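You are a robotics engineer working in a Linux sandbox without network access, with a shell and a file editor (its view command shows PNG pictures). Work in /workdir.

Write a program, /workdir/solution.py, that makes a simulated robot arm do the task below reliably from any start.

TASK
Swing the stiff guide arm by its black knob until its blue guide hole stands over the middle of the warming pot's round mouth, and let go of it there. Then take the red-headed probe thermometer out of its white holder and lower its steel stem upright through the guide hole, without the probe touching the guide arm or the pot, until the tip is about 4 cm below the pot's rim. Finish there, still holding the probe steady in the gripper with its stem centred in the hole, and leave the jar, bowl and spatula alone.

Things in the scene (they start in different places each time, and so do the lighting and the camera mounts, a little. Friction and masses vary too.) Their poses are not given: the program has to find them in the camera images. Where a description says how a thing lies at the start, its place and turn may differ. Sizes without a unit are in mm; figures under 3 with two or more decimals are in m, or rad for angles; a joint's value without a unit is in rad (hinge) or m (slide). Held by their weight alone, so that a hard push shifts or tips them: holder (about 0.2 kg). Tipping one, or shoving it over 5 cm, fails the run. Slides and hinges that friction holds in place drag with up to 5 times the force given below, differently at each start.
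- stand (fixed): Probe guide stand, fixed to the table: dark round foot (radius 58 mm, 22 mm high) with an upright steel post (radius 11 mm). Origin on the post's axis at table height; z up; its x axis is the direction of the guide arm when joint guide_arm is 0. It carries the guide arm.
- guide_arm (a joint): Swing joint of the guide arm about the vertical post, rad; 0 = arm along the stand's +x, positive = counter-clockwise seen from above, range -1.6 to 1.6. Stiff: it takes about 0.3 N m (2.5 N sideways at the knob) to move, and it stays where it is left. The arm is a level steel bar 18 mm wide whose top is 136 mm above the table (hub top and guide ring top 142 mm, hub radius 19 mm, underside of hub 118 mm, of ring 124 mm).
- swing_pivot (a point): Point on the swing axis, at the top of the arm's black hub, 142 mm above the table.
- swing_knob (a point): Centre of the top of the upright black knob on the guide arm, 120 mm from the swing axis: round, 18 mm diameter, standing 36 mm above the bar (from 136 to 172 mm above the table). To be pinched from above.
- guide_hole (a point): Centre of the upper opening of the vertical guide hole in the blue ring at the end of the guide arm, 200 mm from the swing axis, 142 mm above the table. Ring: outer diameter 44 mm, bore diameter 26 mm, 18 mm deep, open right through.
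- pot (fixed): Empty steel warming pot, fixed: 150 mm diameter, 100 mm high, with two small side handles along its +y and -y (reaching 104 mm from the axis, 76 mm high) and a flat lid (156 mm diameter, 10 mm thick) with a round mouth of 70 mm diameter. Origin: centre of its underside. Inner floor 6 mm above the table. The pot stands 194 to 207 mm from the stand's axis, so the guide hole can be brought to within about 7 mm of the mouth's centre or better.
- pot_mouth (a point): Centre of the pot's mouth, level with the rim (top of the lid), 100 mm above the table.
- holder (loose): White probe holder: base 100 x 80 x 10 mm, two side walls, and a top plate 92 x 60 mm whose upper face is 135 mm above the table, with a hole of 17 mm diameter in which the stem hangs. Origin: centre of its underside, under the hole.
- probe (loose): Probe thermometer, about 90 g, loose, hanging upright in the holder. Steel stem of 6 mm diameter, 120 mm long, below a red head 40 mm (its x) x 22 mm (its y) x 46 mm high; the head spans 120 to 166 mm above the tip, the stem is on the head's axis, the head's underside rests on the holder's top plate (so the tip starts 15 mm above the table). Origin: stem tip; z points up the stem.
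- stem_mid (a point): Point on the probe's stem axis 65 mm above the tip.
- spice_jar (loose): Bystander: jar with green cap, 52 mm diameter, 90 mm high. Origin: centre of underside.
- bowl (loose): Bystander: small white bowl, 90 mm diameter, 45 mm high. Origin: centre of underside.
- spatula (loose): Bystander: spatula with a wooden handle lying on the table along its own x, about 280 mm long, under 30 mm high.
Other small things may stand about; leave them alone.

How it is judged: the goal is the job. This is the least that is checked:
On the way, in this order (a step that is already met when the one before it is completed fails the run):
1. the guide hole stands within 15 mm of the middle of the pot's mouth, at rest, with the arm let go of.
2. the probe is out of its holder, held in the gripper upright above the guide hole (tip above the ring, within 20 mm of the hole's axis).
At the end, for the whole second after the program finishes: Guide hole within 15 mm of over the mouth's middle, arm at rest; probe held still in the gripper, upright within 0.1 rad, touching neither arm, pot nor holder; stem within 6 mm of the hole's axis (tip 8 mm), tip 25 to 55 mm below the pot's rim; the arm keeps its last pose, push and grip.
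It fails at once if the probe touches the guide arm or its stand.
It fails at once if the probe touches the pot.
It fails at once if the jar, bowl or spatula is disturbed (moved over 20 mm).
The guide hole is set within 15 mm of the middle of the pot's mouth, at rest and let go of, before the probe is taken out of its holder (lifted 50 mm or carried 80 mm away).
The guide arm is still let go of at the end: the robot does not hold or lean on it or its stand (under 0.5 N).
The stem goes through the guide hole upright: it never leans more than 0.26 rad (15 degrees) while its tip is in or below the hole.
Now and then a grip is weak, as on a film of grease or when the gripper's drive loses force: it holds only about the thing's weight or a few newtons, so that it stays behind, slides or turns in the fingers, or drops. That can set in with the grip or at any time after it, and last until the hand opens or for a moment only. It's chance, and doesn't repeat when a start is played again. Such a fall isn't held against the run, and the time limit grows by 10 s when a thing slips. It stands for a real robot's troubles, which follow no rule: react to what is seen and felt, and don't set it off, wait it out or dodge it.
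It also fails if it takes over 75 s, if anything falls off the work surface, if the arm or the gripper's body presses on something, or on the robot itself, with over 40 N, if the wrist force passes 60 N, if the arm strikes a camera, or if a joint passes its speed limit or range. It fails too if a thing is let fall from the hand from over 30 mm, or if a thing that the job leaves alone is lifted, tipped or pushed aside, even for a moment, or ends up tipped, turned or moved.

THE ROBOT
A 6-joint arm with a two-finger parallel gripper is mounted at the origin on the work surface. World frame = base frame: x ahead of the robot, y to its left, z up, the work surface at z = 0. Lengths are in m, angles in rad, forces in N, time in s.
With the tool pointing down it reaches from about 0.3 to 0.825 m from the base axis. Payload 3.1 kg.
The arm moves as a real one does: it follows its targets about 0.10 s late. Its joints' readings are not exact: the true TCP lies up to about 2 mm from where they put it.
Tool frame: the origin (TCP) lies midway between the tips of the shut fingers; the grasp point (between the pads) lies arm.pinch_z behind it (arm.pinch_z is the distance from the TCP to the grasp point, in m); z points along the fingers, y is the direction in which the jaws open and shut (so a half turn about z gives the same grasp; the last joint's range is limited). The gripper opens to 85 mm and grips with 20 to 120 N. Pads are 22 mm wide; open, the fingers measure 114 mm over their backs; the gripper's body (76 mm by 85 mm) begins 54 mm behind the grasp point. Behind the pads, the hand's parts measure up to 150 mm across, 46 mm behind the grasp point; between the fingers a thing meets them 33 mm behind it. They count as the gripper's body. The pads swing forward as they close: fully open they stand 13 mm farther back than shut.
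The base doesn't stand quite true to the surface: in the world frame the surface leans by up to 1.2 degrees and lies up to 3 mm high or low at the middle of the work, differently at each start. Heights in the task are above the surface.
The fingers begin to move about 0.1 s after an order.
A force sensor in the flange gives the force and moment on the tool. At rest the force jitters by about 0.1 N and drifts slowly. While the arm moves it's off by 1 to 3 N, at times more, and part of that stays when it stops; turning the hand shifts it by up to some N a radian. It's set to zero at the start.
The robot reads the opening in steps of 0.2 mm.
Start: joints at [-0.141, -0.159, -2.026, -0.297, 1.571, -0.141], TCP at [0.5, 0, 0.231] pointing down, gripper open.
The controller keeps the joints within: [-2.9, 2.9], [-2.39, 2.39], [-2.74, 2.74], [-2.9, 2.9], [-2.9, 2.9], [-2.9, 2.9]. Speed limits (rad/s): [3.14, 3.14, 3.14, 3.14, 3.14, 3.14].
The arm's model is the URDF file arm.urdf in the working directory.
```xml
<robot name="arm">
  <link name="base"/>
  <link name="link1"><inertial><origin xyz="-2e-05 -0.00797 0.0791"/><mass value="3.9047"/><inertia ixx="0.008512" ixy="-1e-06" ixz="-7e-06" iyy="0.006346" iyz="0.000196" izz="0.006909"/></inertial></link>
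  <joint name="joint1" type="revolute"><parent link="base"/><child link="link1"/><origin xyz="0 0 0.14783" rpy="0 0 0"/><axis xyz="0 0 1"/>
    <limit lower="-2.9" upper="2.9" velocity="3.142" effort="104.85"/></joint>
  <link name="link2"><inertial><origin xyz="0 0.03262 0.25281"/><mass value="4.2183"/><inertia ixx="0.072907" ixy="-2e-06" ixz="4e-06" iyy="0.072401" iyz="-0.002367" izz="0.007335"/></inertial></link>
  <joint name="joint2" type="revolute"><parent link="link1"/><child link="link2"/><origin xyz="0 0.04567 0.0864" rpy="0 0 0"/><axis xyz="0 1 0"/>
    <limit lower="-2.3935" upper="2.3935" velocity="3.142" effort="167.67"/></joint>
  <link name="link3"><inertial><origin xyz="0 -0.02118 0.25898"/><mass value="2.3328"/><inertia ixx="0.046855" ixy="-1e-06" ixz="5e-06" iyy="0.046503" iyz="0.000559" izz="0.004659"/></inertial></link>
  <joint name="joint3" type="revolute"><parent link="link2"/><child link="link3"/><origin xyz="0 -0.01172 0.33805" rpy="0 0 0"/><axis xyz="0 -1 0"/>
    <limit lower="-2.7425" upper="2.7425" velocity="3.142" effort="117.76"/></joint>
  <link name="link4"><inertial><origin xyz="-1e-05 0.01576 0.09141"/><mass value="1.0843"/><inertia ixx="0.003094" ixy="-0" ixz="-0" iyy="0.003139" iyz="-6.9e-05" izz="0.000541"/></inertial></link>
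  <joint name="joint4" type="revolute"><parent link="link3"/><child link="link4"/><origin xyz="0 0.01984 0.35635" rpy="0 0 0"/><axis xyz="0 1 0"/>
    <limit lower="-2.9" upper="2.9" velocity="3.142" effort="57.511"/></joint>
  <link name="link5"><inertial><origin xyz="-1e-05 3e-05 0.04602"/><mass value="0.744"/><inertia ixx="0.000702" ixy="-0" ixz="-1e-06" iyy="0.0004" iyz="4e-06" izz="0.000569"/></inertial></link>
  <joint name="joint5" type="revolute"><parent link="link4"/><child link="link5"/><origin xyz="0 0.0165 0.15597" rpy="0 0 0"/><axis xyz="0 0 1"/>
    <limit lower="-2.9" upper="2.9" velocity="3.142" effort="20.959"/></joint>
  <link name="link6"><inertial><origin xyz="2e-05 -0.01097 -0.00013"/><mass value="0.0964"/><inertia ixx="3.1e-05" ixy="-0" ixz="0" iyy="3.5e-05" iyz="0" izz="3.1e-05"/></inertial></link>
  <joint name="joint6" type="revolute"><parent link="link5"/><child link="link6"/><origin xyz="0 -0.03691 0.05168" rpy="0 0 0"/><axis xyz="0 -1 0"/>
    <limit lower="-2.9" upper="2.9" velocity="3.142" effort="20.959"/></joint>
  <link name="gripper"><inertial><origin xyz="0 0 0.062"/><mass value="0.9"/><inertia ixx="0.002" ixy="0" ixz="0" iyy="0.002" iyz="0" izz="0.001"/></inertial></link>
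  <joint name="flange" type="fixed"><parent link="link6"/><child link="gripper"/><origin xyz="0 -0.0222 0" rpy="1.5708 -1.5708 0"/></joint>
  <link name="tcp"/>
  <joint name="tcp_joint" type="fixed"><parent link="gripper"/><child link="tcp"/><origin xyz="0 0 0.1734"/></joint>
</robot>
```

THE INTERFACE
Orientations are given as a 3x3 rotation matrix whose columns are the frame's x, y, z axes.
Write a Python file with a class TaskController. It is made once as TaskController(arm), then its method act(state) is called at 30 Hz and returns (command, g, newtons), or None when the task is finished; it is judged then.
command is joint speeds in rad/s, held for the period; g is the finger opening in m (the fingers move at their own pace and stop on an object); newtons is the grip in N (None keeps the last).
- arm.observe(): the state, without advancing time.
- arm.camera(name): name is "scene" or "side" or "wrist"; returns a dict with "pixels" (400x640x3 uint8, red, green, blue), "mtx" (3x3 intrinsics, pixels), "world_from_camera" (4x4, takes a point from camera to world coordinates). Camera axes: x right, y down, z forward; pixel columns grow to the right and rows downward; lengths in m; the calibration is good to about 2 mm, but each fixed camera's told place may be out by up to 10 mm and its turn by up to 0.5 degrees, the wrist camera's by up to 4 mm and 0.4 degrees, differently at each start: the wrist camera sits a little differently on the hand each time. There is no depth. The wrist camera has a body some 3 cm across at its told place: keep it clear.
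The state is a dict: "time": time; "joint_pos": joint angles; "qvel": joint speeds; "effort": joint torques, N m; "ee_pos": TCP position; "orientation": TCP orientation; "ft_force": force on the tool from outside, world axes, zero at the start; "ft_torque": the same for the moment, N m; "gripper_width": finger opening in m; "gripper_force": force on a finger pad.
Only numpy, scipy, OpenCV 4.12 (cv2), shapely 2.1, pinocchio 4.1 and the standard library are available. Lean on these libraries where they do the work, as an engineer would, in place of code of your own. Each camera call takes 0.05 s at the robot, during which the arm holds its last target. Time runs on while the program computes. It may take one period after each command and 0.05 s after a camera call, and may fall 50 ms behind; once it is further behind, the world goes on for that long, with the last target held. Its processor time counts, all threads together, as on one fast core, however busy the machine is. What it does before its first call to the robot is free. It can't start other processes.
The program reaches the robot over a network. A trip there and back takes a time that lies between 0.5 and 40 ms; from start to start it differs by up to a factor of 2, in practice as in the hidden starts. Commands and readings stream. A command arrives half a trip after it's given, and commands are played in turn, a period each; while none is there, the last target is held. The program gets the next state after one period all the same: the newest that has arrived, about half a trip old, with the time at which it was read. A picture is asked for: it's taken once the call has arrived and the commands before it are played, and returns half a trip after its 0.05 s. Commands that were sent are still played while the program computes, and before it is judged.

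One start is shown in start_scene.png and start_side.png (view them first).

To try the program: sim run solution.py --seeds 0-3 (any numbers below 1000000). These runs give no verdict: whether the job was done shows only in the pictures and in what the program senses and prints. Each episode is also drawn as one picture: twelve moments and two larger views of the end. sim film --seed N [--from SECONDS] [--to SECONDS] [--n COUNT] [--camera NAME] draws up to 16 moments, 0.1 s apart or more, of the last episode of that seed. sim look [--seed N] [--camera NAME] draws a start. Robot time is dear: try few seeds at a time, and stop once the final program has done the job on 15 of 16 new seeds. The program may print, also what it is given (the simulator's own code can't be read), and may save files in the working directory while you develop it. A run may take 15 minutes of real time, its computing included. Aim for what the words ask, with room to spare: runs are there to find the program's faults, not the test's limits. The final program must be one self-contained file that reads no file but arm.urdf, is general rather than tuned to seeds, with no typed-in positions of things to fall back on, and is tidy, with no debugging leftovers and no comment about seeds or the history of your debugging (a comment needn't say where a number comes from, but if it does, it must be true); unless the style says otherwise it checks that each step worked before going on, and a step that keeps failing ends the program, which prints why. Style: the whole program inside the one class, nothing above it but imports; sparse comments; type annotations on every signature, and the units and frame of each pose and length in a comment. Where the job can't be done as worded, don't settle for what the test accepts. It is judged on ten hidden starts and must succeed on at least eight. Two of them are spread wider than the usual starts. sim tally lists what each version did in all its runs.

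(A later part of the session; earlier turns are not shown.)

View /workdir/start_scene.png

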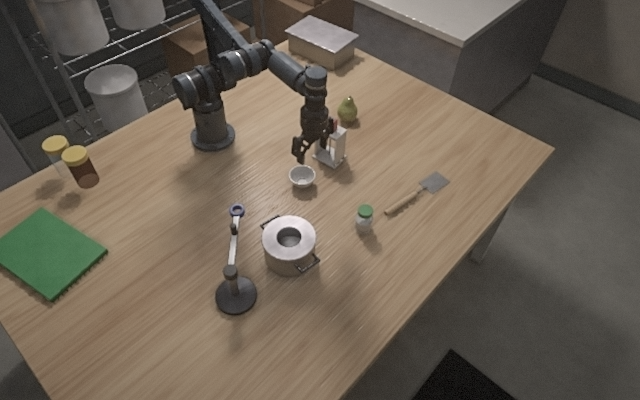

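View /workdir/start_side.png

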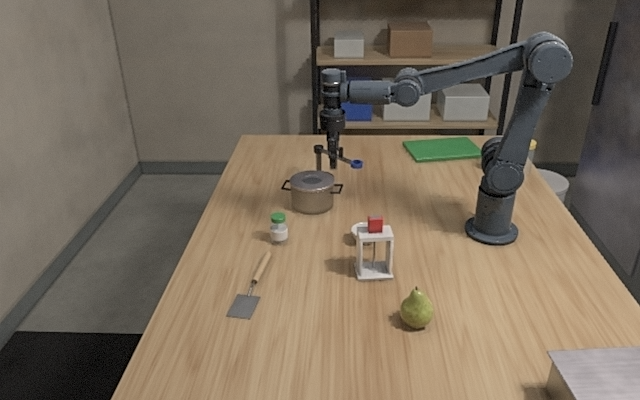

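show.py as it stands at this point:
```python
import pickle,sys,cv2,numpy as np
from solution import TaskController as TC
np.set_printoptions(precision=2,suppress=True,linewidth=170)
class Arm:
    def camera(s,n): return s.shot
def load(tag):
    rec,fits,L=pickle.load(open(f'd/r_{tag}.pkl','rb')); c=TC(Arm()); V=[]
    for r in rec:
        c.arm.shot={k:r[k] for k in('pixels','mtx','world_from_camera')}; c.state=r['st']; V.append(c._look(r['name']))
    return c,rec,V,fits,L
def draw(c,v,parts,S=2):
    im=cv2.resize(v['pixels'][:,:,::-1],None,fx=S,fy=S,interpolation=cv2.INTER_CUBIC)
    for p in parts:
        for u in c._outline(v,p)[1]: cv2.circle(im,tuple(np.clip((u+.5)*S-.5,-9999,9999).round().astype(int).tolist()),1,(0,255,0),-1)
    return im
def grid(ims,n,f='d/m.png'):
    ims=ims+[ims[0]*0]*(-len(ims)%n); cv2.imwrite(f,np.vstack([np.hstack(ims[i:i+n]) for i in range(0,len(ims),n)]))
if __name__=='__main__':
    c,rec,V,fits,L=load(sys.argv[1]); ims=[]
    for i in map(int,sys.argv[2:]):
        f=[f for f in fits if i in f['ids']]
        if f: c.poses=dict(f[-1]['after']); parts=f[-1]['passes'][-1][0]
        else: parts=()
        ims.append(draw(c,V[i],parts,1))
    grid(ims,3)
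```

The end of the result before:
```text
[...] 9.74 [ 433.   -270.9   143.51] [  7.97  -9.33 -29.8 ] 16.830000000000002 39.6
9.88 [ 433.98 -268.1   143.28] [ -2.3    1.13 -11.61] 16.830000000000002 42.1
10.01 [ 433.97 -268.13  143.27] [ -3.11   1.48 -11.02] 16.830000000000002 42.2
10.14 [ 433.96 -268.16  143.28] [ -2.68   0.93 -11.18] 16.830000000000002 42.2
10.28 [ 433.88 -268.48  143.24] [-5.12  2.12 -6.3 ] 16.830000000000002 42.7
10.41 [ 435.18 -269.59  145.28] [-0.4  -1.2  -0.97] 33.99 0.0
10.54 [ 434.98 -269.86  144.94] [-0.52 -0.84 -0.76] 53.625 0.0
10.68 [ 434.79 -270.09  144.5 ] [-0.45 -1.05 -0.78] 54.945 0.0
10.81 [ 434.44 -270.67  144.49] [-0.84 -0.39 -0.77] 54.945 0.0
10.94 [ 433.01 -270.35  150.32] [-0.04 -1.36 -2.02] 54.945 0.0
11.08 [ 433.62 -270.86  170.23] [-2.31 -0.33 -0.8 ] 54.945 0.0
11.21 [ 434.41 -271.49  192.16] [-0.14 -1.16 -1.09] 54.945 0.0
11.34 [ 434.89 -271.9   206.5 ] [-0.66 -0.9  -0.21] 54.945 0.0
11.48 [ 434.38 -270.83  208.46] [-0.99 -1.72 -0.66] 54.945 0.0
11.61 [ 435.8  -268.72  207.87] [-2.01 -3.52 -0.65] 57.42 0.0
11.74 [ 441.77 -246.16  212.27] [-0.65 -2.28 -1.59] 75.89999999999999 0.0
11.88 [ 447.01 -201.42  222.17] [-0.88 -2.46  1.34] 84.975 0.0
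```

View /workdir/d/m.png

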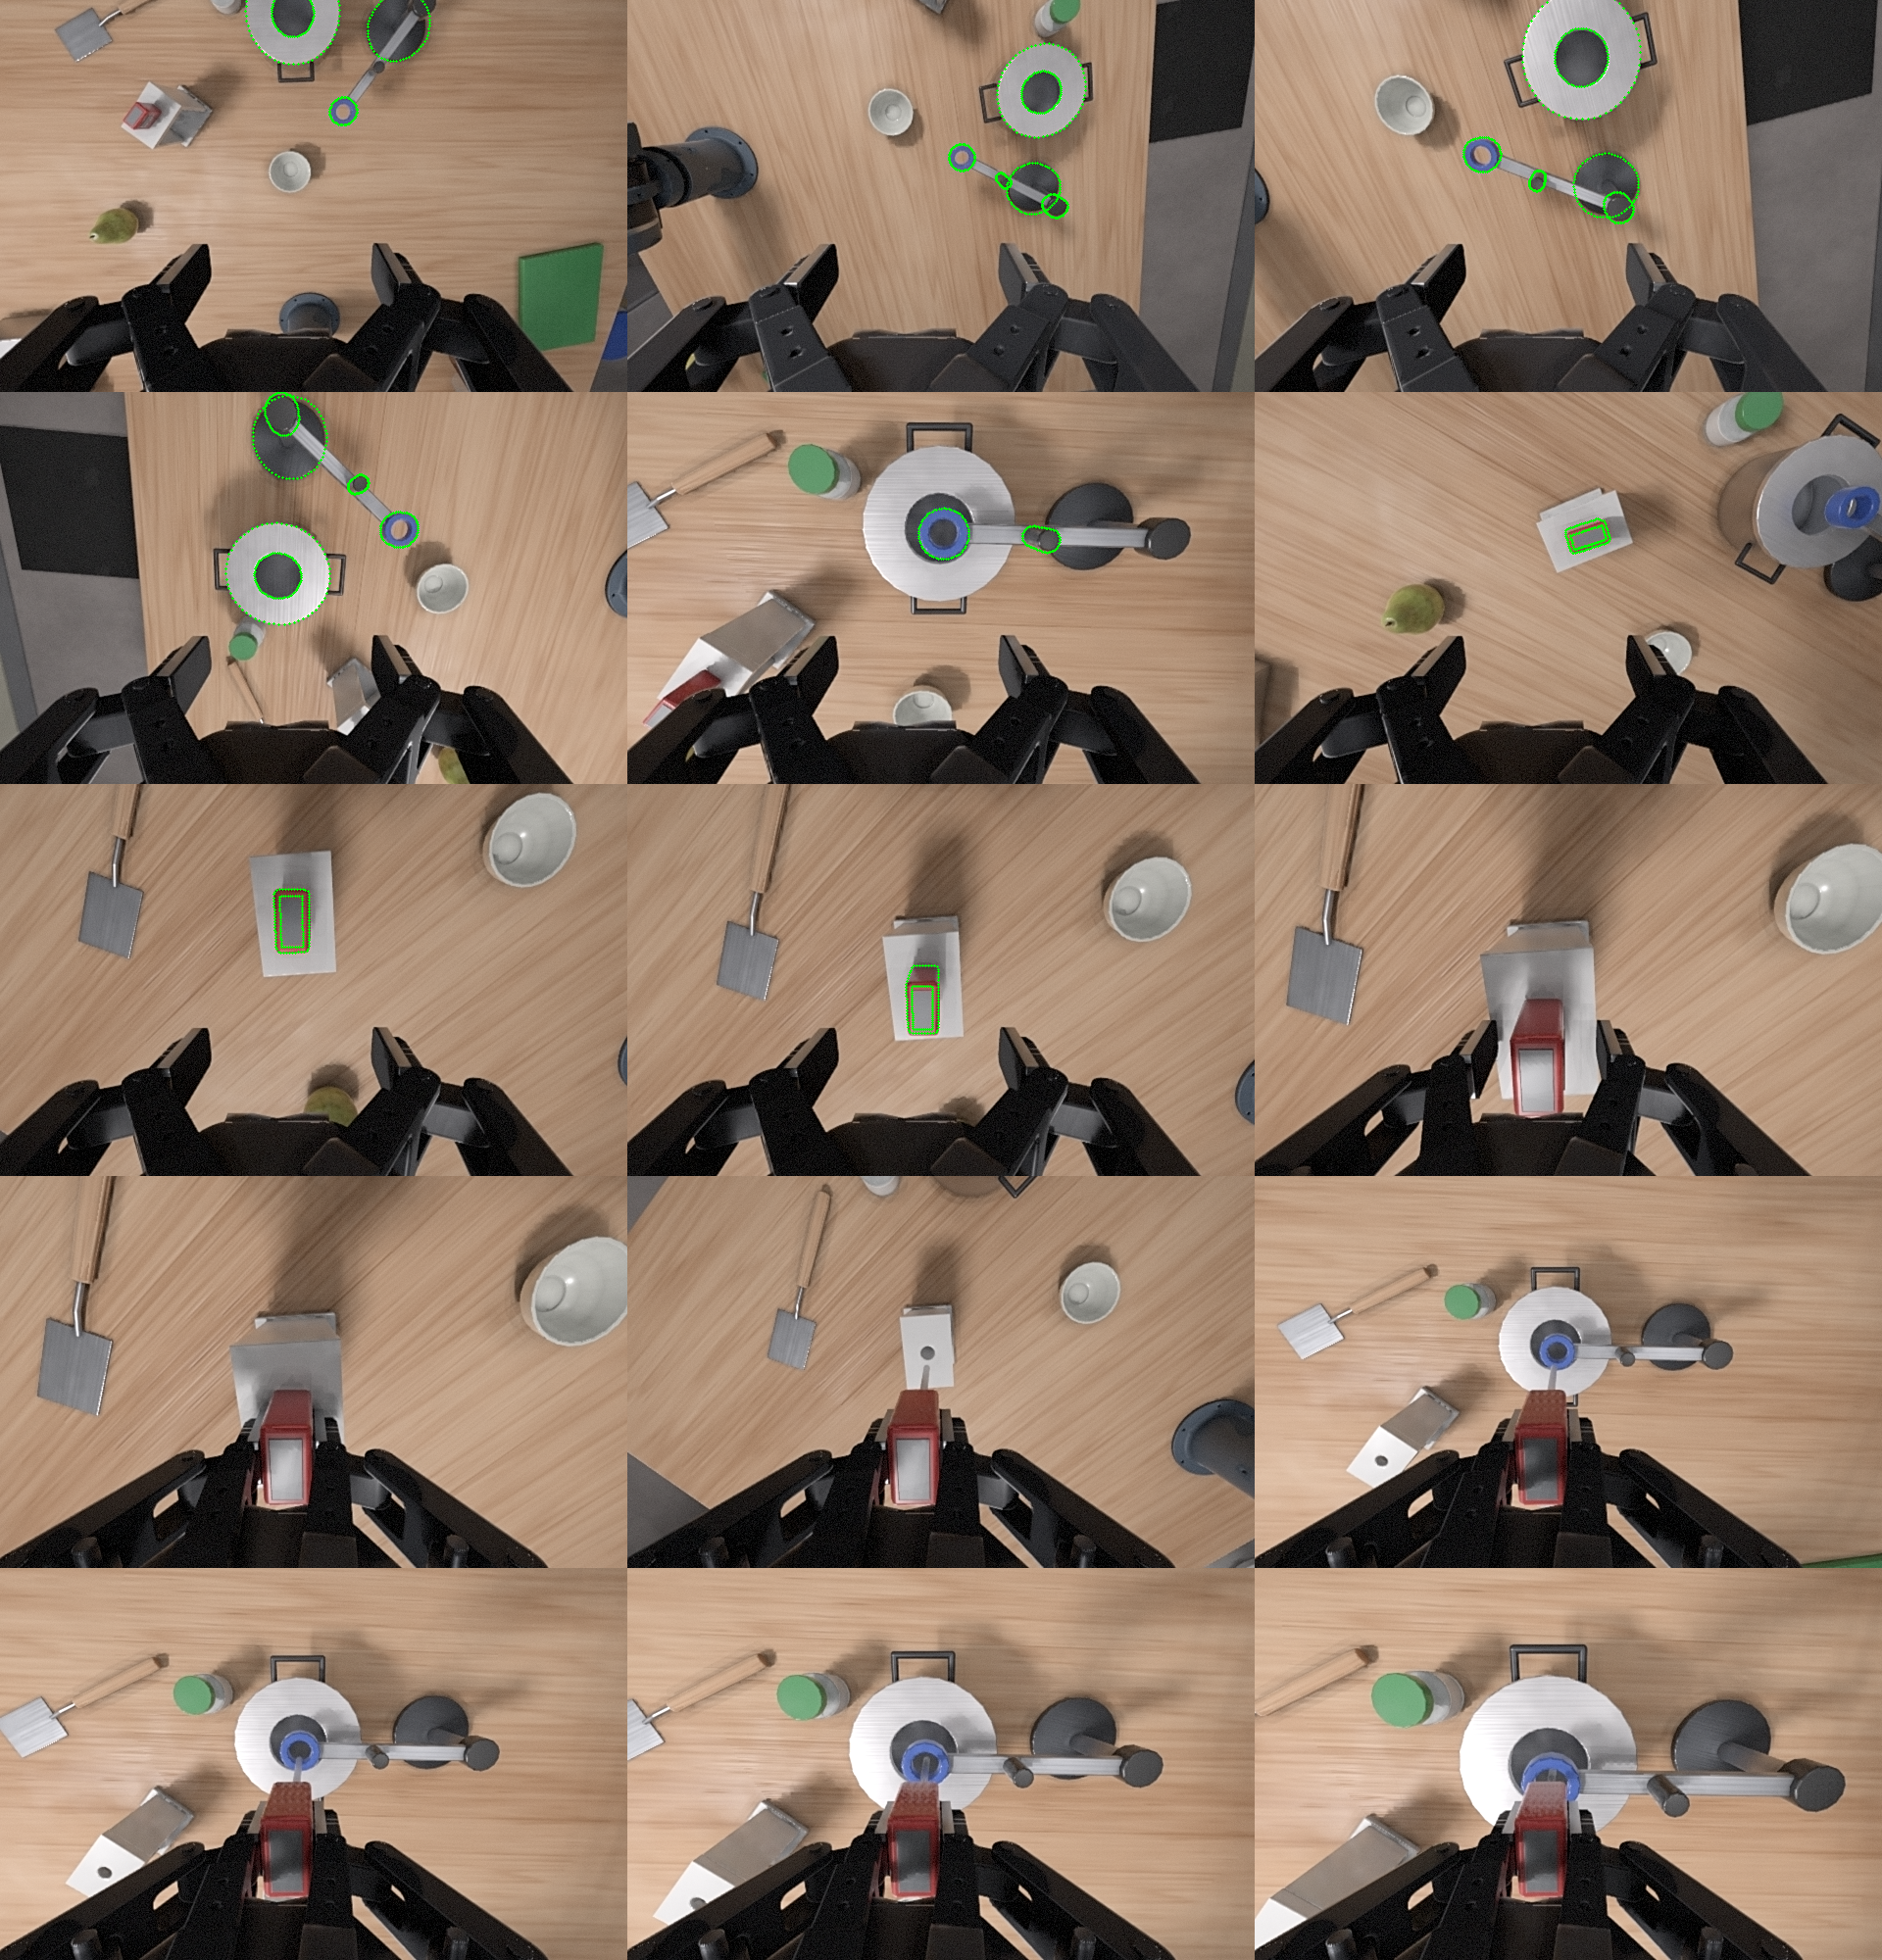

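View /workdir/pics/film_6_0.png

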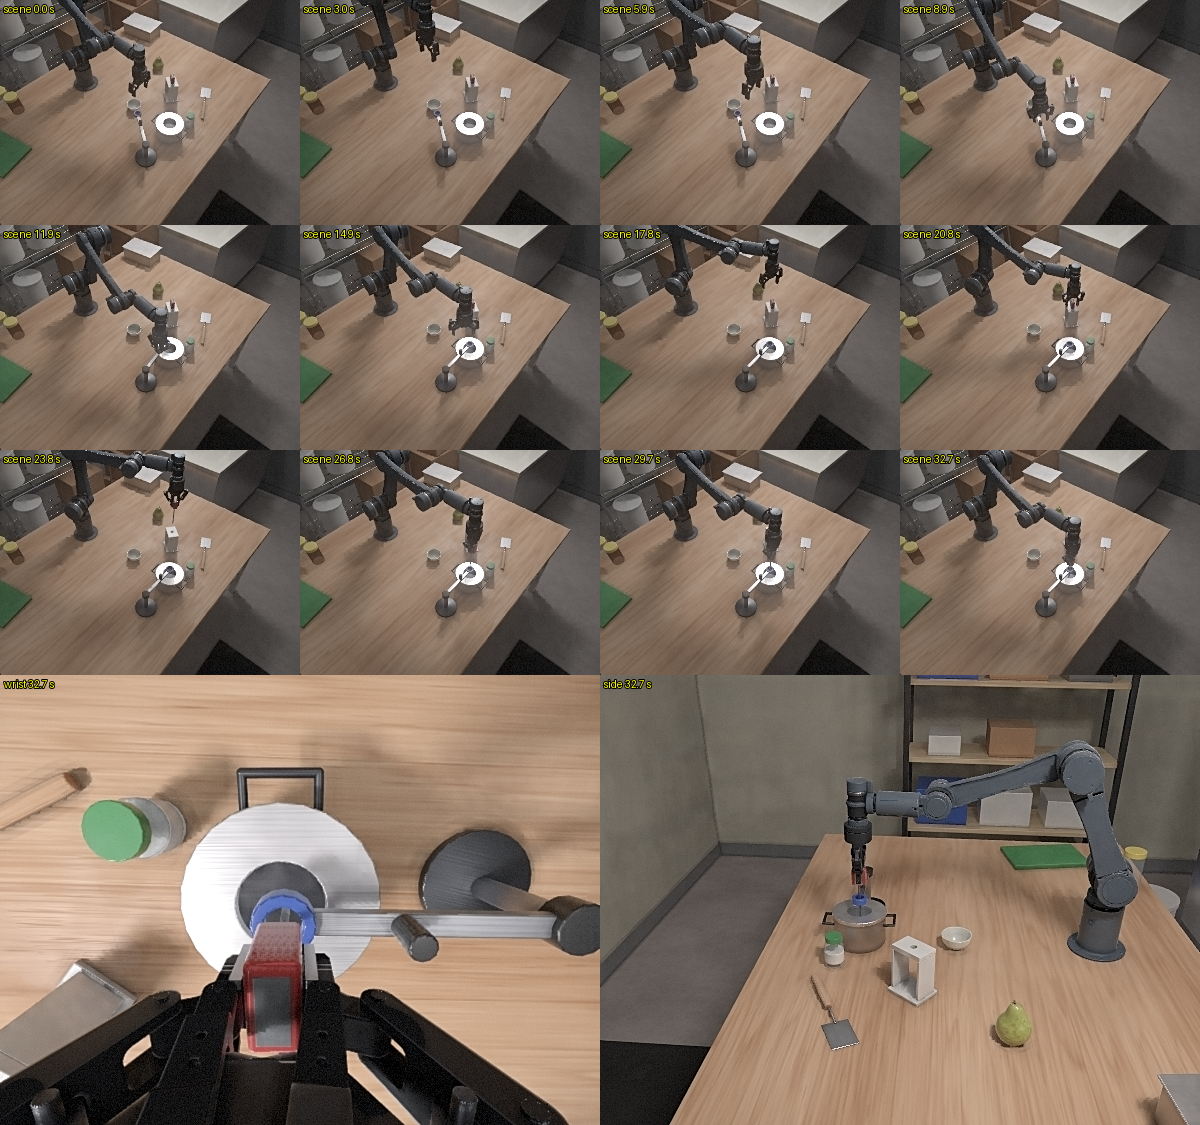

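```bash
cd /workdir; cat > a1.py <<'E'
from show import *
def lin(v):
    R,G,B=cv2.split(cv2.GaussianBlur(v['pixels'].astype(np.float32),(0,0),.8))
    v['lb']=(B-(R+G)/2)/200; v['lg']=(B-R)/200; v['lr']=(R-G-abs(G-B))/200; v['nlr']=-v['lr']
for tag in ['62478','70269']:
    c,rec,V,fits,L=load(tag)
    for v in V: lin(v)
    for f in fits:
        c.poses=dict(f['after'])
        for p in f['passes'][-1][0]:
            for ch in dict(ring=['blue','lb'],foot=['grey','lg','dark'],lid=['grey','lg'],head=['red','lr'],panel=['not red','nlr']).get(p,['dark']):
                c.parts[p]=(*c.parts[p][:2],ch); o=''
                for i in f['ids']:
                    P,U,N=c._edges(V[i],p,0); e=((U-c._project(V[i],c.parts[p][0],P))*N).sum(1)
                    o+=f' | n={len(e)} {np.median(e):.2f} sd{e.std():.2f}' if len(e) else '|'
                print(tag,f['ids'],p,ch,o)
c,rec,V,fits,L=load('62478')
ims=[cv2.resize(V[i]['pixels'][150:350,230:360,::-1],None,fx=3,fy=3,interpolation=cv2.INTER_CUBIC) for i in (12,13,14,16,18)]
ims+=[cv2.resize(np.clip(cv2.merge([V[i]['red'][150:350,230:360]]*3)*400,0,255).astype(np.uint8),None,fx=3,fy=3) for i in (12,13,14,16,18)]
grid(ims,5)
E
python3 a1.py
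```

View /workdir/d/m.png

```text
62478 [1] ring blue  | n=64 -0.25 sd0.33
62478 [1] ring lb  | n=64 -0.50 sd0.31
62478 [1] foot grey  | n=31 -0.87 sd0.62
62478 [1] foot lg  | n=33 0.12 sd0.83
62478 [1] foot dark  | n=34 1.00 sd1.14
62478 [1] lid grey  | n=35 0.25 sd0.32
62478 [1] lid lg  | n=34 -0.25 sd0.41
62478 [1] mouth dark  | n=43 -0.25 sd0.28
62478 [2] ring blue  | n=64 -0.25 sd0.32
62478 [2] ring lb  | n=64 -0.50 sd0.33
62478 [2] foot grey  | n=34 -0.81 sd0.86
62478 [2] foot lg  | n=34 0.19 sd0.96
62478 [2] foot dark  | n=36 0.81 sd1.24
62478 [2] lid grey  | n=64 0.12 sd0.45
62478 [2] lid lg  | n=62 -0.31 sd0.45
62478 [2] mouth dark  | n=64 -0.25 sd0.31
62478 [2, 3, 4] ring blue  | n=64 -0.25 sd0.32 | n=55 -0.25 sd0.82 | n=58 -0.37 sd0.79
62478 [2, 3, 4] ring lb  | n=64 -0.50 sd0.31 | n=49 -0.50 sd0.71 | n=49 -0.62 sd0.59
62478 [2, 3, 4] foot grey  | n=32 -1.25 sd0.71 | n=38 -0.87 sd0.83 | n=39 -0.25 sd1.00
62478 [2, 3, 4] foot lg  | n=42 -0.50 sd1.05 | n=44 -0.44 sd1.05 | n=45 0.25 sd1.25
62478 [2, 3, 4] foot dark  | n=44 0.00 sd1.23 | n=42 1.00 sd1.31 | n=42 1.25 sd1.43
62478 [2, 3, 4] lid grey  | n=64 0.50 sd0.46 | n=52 0.62 sd0.43 | n=61 0.62 sd0.37
62478 [2, 3, 4] lid lg  | n=62 0.00 sd0.44 | n=49 0.25 sd0.44 | n=56 0.31 sd0.34
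62478 [2, 3, 4] mouth dark  | n=64 -0.12 sd0.35 | n=64 0.12 sd0.39 | n=64 0.12 sd0.25
62478 [2, 3, 4] knob dark  | n=63 -0.50 sd0.94 | n=61 -0.50 sd1.03 | n=53 -0.50 sd0.96
62478 [2, 3, 4] hub dark  | n=44 -1.19 sd0.98 | n=43 -1.12 sd1.05 | n=30 -1.00 sd1.01
62478 [5] ring blue  | n=64 1.12 sd0.70
62478 [5] ring lb  | n=64 -0.75 sd0.55
62478 [5] knob dark  | n=59 -0.62 sd0.96
62478 [8] head red  | n=46 0.00 sd0.43
62478 [8] head lr  | n=55 0.12 sd1.01
62478 [8] panel not red  | n=64 -0.75 sd0.50
62478 [8] panel nlr  | n=64 -0.75 sd0.51
62478 [8, 9, 10] head red  | n=45 -0.12 sd0.81 | n=64 0.00 sd0.37 | n=45 -0.50 sd1.00
62478 [8, 9, 10] head lr  | n=50 0.19 sd0.94 | n=64 0.12 sd0.38 | n=32 0.12 sd0.61
62478 [8, 9, 10] panel not red  | n=63 -0.62 sd0.52 | n=64 -0.50 sd0.65 | n=31 0.00 sd0.36
62478 [8, 9, 10] panel nlr  | n=62 -0.62 sd0.54 | n=63 -0.37 sd0.61 | n=32 0.12 sd0.22
70269 [1] ring blue  | n=64 -0.37 sd0.27
70269 [1] ring lb  | n=64 -0.25 sd0.32
70269 [1] foot grey  | n=44 -1.00 sd0.84
70269 [1] foot lg  | n=53 -0.50 sd0.97
70269 [1] foot dark  | n=49 0.00 sd1.15
70269 [1] lid grey  | n=64 0.19 sd0.41
70269 [1] lid lg  | n=55 -0.12 sd0.43
70269 [1] mouth dark  | n=64 0.00 sd0.25
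70269 [1, 2, 3] ring blue  | n=64 -0.44 sd0.40 | n=47 -0.37 sd0.75 | n=47 -0.12 sd0.83
70269 [1, 2, 3] ring lb  | n=64 -0.37 sd0.44 | n=46 -0.19 sd0.83 | n=47 -0.12 sd0.87
70269 [1, 2, 3] foot grey  | n=41 -0.87 sd0.80 | n=39 -1.25 sd1.03 | n=43 -0.75 sd0.79
70269 [1, 2, 3] foot lg  | n=53 -0.62 sd0.83 | n=42 -0.62 sd1.10 | n=40 -0.19 sd1.21
70269 [1, 2, 3] foot dark  | n=48 -0.19 sd1.36 | n=51 0.50 sd1.34 | n=37 0.37 sd1.53
70269 [1, 2, 3] lid grey  | n=64 0.12 sd0.41 | n=50 0.19 sd0.51 | n=52 0.25 sd0.57
70269 [1, 2, 3] lid lg  | n=55 -0.12 sd0.45 | n=46 -0.06 sd0.45 | n=40 -0.12 sd0.52
70269 [1, 2, 3] mouth dark  | n=64 0.00 sd0.26 | n=64 0.25 sd0.24 | n=64 0.12 sd0.28
70269 [1, 2, 3] knob dark  | n=64 -0.25 sd0.75 | n=61 -0.37 sd0.70 | n=51 -0.50 sd0.63
70269 [1, 2, 3] hub dark  | n=26 -0.12 sd0.84 | n=41 -0.50 sd0.71 | n=31 -0.87 sd0.61
70269 [4] ring blue  | n=14 -0.62 sd0.51
70269 [4] ring lb  | n=19 -1.25 sd0.77
70269 [4] knob dark  | n=50 -0.94 sd1.00
70269 [5] ring blue  | n=26 -0.81 sd0.82
70269 [5] ring lb  | n=25 -0.25 sd0.88
70269 [5] knob dark  | n=47 -0.75 sd1.30
70269 [6] ring blue  | n=30 -0.69 sd0.79
70269 [6] ring lb  | n=29 -0.37 sd0.97
70269 [6] knob dark  | n=38 -0.12 sd1.30
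70269 [7] ring blue  | n=34 -0.44 sd0.84
70269 [7] ring lb  | n=33 -0.37 sd0.93
70269 [7] knob dark  | n=39 0.00 sd1.27
```

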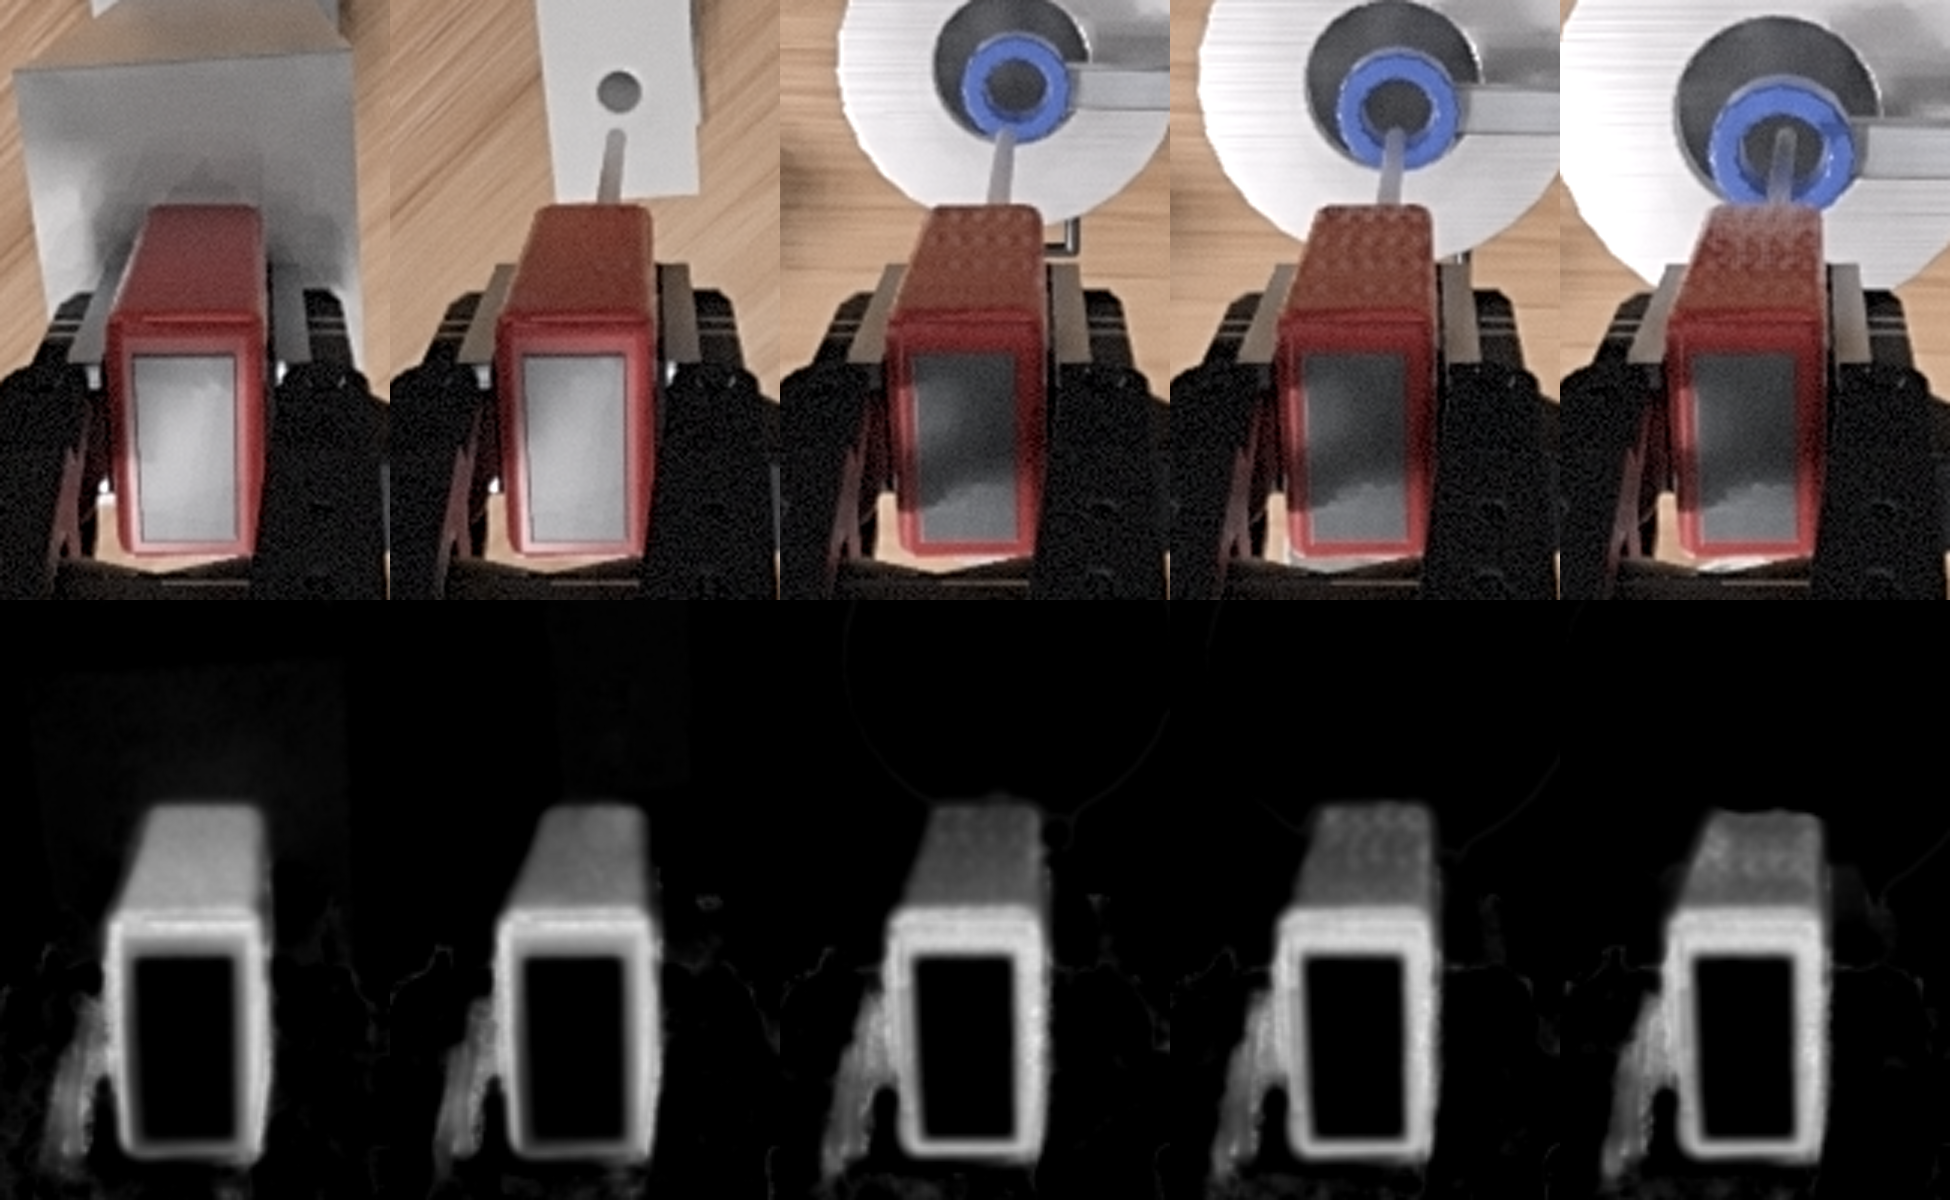

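```bash
cd /workdir; cat > a2.py <<'E'
from show import *
import pinocchio as pin
def lin(v):
    R,G,B=cv2.split(cv2.GaussianBlur(v['pixels'].astype(np.float32),(0,0),.8))
    v['lb']=(B-(R+G)/2)/200; v['lg']=(B-R)/200; v['lr']=(R-G-abs(G-B))/200; v['nlr']=-v['lr']
for tag in ['62478','70269']:
    c,rec,V,fits,L=load(tag)
    for v in V: lin(v)
    f=[f for f in fits if 'mount' in f['freedom']][0]
    for name,mod in dict(base={},lin=dict(foot=('stand',c._cylinder(.058,0,.022),'lg'),ring=('stand',c._cylinder(.022,.124,.142,.2),'lb')),
        flat=dict(foot=('stand',c._cylinder(.058,.022,.022),'lg'),ring=('stand',c._cylinder(.022,.142,.142,.2),'lb'),hub=('stand',c._cylinder(.019,.142,.142),'dark')),
        flat2=dict(foot=('stand',c._cylinder(.057,.016,.022),'grey'),ring=('stand',c._cylinder(.0215,.134,.142,.2),'blue'))).items():
        c.parts.update(mod); c.poses=dict(f['before']); r=c._fit([V[i] for i in f['ids']],f['freedom'],f['passes'])
        print(name,{k:round(float(v),2) for k,v in r.items()},c.poses['mount'][:3,3]*1e3,np.degrees(pin.log3(c.poses['table'][:3,:3].copy())),c._apply(c.poses['table'],c._hole())*1e3,c._apply(c.poses['table'],c._point('stand',(0,0,.142)))*1e3)
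c,rec,V,fits,L=load('62478')
for r in L[::3]:
    if 20.5<r[0]: print(round(r[0],2),(r[13:16]+.128*r[21:24])*1000,r[16:19],round(r[19]*1000,1))
# panel size
c.FINGER_ROW=397
f=fits[-1]
for hx,hy in [(.016,.007),(.015,.007),(.015,.0065),(.0155,.0065),(.015,.006)]:
    c.parts['panel']=('probe',c._box((hx,hy,0),.166,0),'not red'); c.poses=dict(f['after'])
    r=c._fit([V[i] for i in (8,9,10,11)],f['freedom'],f['passes']); o=''
    for i in (9,10,11):
        P,U,N=c._edges(V[i],'panel',0); e=((U-c._project(V[i],'probe',P))*N).sum(1); ex=abs(abs(P[:,0])-hx)<1e-6
        o+=f'| {np.median(e[ex&(P[:,0]>0)]):.2f} {np.median(e[ex&(P[:,0]<0)]):.2f} {np.median(e[~ex]):.2f}'
    print(hx,hy,c._point('probe')*1e3,o)
E
python3 a2.py
```

```text
base {'ring': 0.82, 'foot': 0.44, 'lid': 0.91, 'mouth': 1.0, 'knob': 0.78, 'hub': 0.34} [-1.42 -1.09 -0.11] [0.49 0.26 0.  ] [528.41 -56.1  142.26] [ 687.61 -177.14  140.52]
lin {'ring': 0.77, 'foot': 0.64, 'lid': 0.91, 'mouth': 1.0, 'knob': 0.78, 'hub': 0.53} [-1.43 -1.41 -0.24] [ 0.94 -0.04  0.  ] [528.32 -56.52 140.33] [ 688.65 -176.06  138.48]
flat {'ring': 1.0, 'foot': 0.8, 'lid': 0.91, 'mouth': 0.99, 'knob': 0.78, 'hub': 0.76} [-2.49 -1.76 -0.19] [ 1.69  0.22 -0.  ] [528.43 -55.98 141.43] [ 688.43 -175.91  137.27]
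flat2 {'ring': 1.0, 'foot': 0.52, 'lid': 0.91, 'mouth': 1.0, 'knob': 0.79, 'hub': 0.74} [-2.01 -1.58 -0.05] [ 1.1   0.67 -0.  ] [528.24 -56.11 142.72] [ 688.39 -175.84  138.54]
base {'ring': 0.76, 'foot': 0.47, 'lid': 0.85, 'mouth': 1.0, 'knob': 0.84, 'hub': 0.43} [-3.41  1.48  0.2 ] [-0.02  0.08 -0.  ] [ 352.37 -265.27  142.3 ] [ 548.25 -305.65  142.04]
lin {'ring': 0.76, 'foot': 0.67, 'lid': 0.86, 'mouth': 1.0, 'knob': 0.81, 'hub': 0.4} [-3.27  1.17  0.33] [0.3  0.83 0.  ] [ 352.27 -265.08  142.94] [ 548.03 -305.95  139.88]
flat {'ring': 1.0, 'foot': 0.7, 'lid': 0.85, 'mouth': 1.0, 'knob': 0.8, 'hub': 0.62} [-3.16  1.25  0.37] [ 0.39  1.   -0.  ] [ 352.39 -264.89  143.42] [ 548.13 -305.76  139.71]
flat2 {'ring': 1.0, 'foot': 0.59, 'lid': 0.86, 'mouth': 1.0, 'knob': 0.83, 'hub': 0.63} [-3.37  1.47  0.38] [ 0.26  0.99 -0.  ] [ 352.27 -265.31  144.  ] [ 548.17 -305.42  140.42]
20.57 [518.6  266.46  12.09] [ 4.37 -2.76 -0.49] 54.9
20.67 [518.23 266.33  11.95] [ 4.76 -2.33 -0.17] 54.9
20.77 [518.23 266.36  12.09] [ 4.04 -2.28 -0.04] 54.9
20.93 [519.16 266.66  13.1 ] [ 4.05 -2.74 -0.52] 54.9
21.03 [519.28 267.01  13.35] [ 4.13 -2.46 -0.13] 43.1
21.13 [519.55 267.19  14.03] [ 4.14 -2.35 -0.27] 28.0
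21.23 [519.88 267.51  14.78] [ 4.51 -2.46 -0.71] 21.3
21.33 [519.93 267.52  14.83] [ 4.49 -2.2  -0.51] 21.3
21.49 [519.71 267.41  14.85] [ 3.77 -1.96 -1.12] 21.3
21.59 [519.18 267.24  15.57] [ 4.17 -2.29 -2.02] 21.3
21.69 [519.74 267.44  18.88] [ 3.7  -2.06 -1.31] 21.3
21.79 [520.12 267.58  23.74] [ 4.3  -1.44 -1.28] 21.3
21.89 [520.19 267.6   29.9 ] [ 4.13 -3.04 -1.79] 21.3
21.99 [520.09 267.56  37.36] [ 4.05 -2.61 -1.1 ] 21.3
22.09 [519.97 267.51  46.12] [ 4.17 -2.76 -1.25] 21.3
22.19 [519.87 267.48  56.04] [ 4.4  -1.78 -2.2 ] 21.3
22.29 [519.8  267.45  66.95] [ 4.18 -2.28 -1.56] 21.3
22.39 [519.74 267.43  78.59] [ 3.76 -1.84 -1.95] 21.3
22.49 [519.73 267.34  90.78] [ 3.35 -2.29 -1.74] 21.3
22.59 [519.97 266.8  103.28] [ 3.25 -2.38 -0.66] 21.3
22.69 [520.12 266.46 115.87] [ 3.95 -2.62 -0.85] 21.3
22.79 [520.21 266.29 128.31] [ 4.39 -2.18 -1.75] 21.3
22.89 [520.26 266.19 140.36] [ 4.86 -1.33 -1.25] 21.3
22.99 [520.29 266.14 151.82] [ 3.16 -2.21 -1.51] 21.3
23.09 [520.48 265.74 162.48] [ 3.74 -2.53 -1.26] 21.3
23.19 [520.84 265.06 172.05] [ 2.8  -2.11 -1.64] 21.3
23.29 [521.09 264.6  180.4 ] [ 4.26 -1.95 -1.09] 21.3
23.39 [521.19 264.49 187.54] [ 3.89 -2.28 -1.46] 21.3
23.49 [521.23 264.5  193.31] [ 4.37 -1.45 -1.08] 21.3
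23.59 [521.26 264.51 197.54] [ 5.23 -2.76 -1.05] 21.3
23.69 [521.28 264.52 200.12] [ 3.09 -3.09 -0.93] 21.3
23.79 [521.28 264.52 201.  ] [ 3.83 -2.66 -1.22] 21.3
23.89 [521.06 264.97 200.92] [ 4.14 -2.66 -1.82] 21.3
23.99 [521.05 264.96 200.88] [ 3.96 -2.62 -1.73] 21.3
24.15 [521.08 264.94 200.91] [ 4.32 -2.78 -1.4 ] 21.3
24.25 [521.09 264.91 200.92] [ 4.3  -1.41 -1.29] 21.3
24.35 [528.47 259.39 203.13] [ 2.84 -1.39 -0.08] 21.3
24.45 [545.36 245.58 205.61] [ 1.47 -1.53 -0.72] 21.3
24.55 [566.99 223.35 206.77] [ 3.1  -0.55 -0.39] 21.3
24.65 [592.03 194.2  207.58] [ 1.28  0.3  -0.78] 21.3
24.75 [617.45 159.9  207.78] [ 0.72 -0.73 -1.76] 21.3
24.85 [640.57 123.25 207.25] [ 2.35 -0.1  -1.92] 21.3
24.95 [659.54  87.51 206.15] [ 1.15  0.36 -1.57] 21.3
25.05 [673.62  53.77 204.83] [ 0.95  0.38 -1.55] 21.3
25.15 [682.    26.48 203.56] [-0.27 -5.74 -1.12] 21.3
25.25 [685.52  17.11 203.08] [ 0.6  -5.17 -0.69] 21.3
25.35 [686.04  18.35 202.69] [-1.19  0.22 -0.99] 21.3
25.45 [685.94  21.5  201.84] [-0.28  0.1  -1.05] 21.3
25.55 [685.79  24.77 201.05] [-0.48 -0.71 -1.  ] 21.3
25.65 [685.92  26.3  200.62] [-0.38 -0.3  -1.06] 21.3
25.88 [685.98  25.75 200.24] [-0.66  0.39 -0.29] 21.3
25.98 [686.    24.62 200.1 ] [-0.95  0.36 -0.29] 21.3
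26.08 [687.09  22.76 198.46] [-0.07  0.04  1.15] 21.3
26.18 [685.8   22.02 188.38] [-0.41  0.3  -1.51] 21.3
26.28 [684.95  22.12 178.12] [-1.    0.57 -1.01] 21.3
26.38 [684.61  21.56 169.39] [ 0.   -0.81 -0.62] 21.3
26.48 [684.99  21.34 163.31] [-0.52 -0.35 -0.7 ] 21.3
26.58 [685.09  21.37 158.89] [-0.3   0.05 -1.14] 21.3
26.68 [685.38  21.89 157.91] [-0.49  0.2  -1.18] 21.3
26.78 [685.43  23.6  157.98] [-0.63  0.18 -1.34] 21.3
26.88 [685.53  23.73 158.09] [-0.54 -0.41 -0.74] 21.3
26.98 [684.86  23.97 157.64] [-0.55  0.   -0.95] 21.3
27.08 [684.8   23.84 158.04] [-0.21  0.35 -1.34] 21.3
27.18 [685.35  23.43 159.04] [-0.19  0.19 -1.1 ] 21.3
27.39 [685.58  23.27 159.68] [-0.21  0.45 -1.78] 21.3
27.49 [685.58  23.24 159.69] [ 0.16  0.48 -1.07] 21.3
27.59 [685.7   23.6  159.76] [-0.6   0.8  -1.25] 21.3
27.69 [687.53  23.5  158.38] [-0.24  0.17 -0.56] 21.3
27.79 [685.78  23.61 149.81] [-0.47  0.72 -0.52] 21.3
27.89 [684.58  23.71 141.69] [-0.18  0.18 -0.86] 21.3
27.99 [684.46  23.72 135.36] [-0.55  0.27 -0.79] 21.3
28.09 [684.74  23.7  129.77] [ 0.29  0.39 -0.89] 21.3
28.19 [684.98  23.68 124.28] [-0.69 -0.1  -0.74] 21.3
28.29 [685.09  23.68 119.07] [-0.64  0.73 -0.44] 21.3
28.39 [685.15  23.67 114.63] [-0.08  0.33 -0.78] 21.3
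28.49 [685.21  23.66 111.37] [-0.11 -0.12 -1.07] 21.3
28.59 [685.26  23.66 109.53] [-0.22  0.1  -1.26] 21.3
28.69 [685.35  23.66 109.22] [-0.06  0.32 -0.78] 21.3
28.79 [685.33  23.65 109.19] [ 0.08  0.55 -0.83] 21.3
28.89 [685.38  23.67 109.29] [ 0.23  0.35 -0.59] 21.3
28.99 [685.36  23.64 109.25] [ 0.14  0.23 -0.57] 21.3
29.09 [685.33  23.64 109.2 ] [-0.14  0.36 -1.01] 21.3
29.19 [685.36  23.66 109.26] [-0.29  0.06 -0.64] 21.3
29.42 [685.35  23.65 109.24] [ 0.13  0.22 -0.61] 21.3
29.52 [685.34  23.64 109.22] [-0.29  0.6  -0.74] 21.3
29.62 [685.38  23.66 109.27] [-0.69  0.4  -0.89] 21.3
29.72 [686.2   23.89 107.16] [-0.18  0.38 -0.61] 21.3
29.82 [685.42  23.91 100.08] [-0.59  1.58 -0.64] 21.3
29.92 [684.72  23.95  92.53] [-0.22  0.92 -1.22] 21.3
30.02 [684.67  23.98  86.05] [-0.23  0.33 -1.18] 21.3
30.12 [684.87  23.97  80.16] [-0.55  0.17 -0.11] 21.3
30.22 [685.01  23.94  74.48] [-0.44 -0.08 -0.59] 21.3
30.32 [685.04  23.93  69.19] [-0.24  0.13 -0.67] 21.3
30.42 [685.04  23.95  64.72] [ 0.28 -0.   -0.91] 21.3
30.52 [685.05  23.95  61.42] [-0.07 -0.07 -0.59] 21.3
30.62 [685.05  23.92  59.56] [-0.42  0.12 -0.46] 21.3
30.72 [685.1   24.44  59.23] [-0.72  0.6  -0.59] 21.3
30.82 [685.09  24.51  59.22] [-0.48  0.07 -0.44] 21.3
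30.92 [685.14  24.57  59.31] [-0.4   0.21 -0.17] 21.3
31.02 [685.13  24.5   59.28] [-0.4   0.19 -0.41] 21.3
31.12 [685.09  24.47  59.22] [-0.39 -0.19 -0.81] 21.3
31.22 [685.12  24.54  59.27] [-0.23  0.11 -0.22] 21.3
0.016 0.007 [519.42 267.43  14.99] | nan -1.50 -0.50| -1.62 -1.87 -0.25| 0.62 nan 0.12
0.015 0.007 [519.66 267.14  16.05] | -0.75 -0.37 -0.62| -0.50 -0.37 -0.25| 1.50 -1.25 0.12
0.015 0.0065 [519.61 267.11  16.16] | -0.75 -0.37 0.25| -0.62 -0.37 0.37| 1.25 -1.00 1.12
0.0155 0.0065 [519.53 267.23  15.61] | -1.62 -1.00 0.25| -1.12 -1.12 0.37| 1.00 nan 1.12
0.015 0.006 [519.66 267.12  16.25] | -0.75 -0.37 1.00| -0.62 -0.37 1.12| 1.12 -1.00 1.75
numpy/_core/fromnumeric.py:3860: RuntimeWarning: Mean of empty slice.
  return _methods._mean(a, axis=axis, dtype=dtype,
numpy/_core/_methods.py:144: RuntimeWarning: invalid value encountered in scalar divide
  ret = ret.dtype.type(ret / rcount)
```

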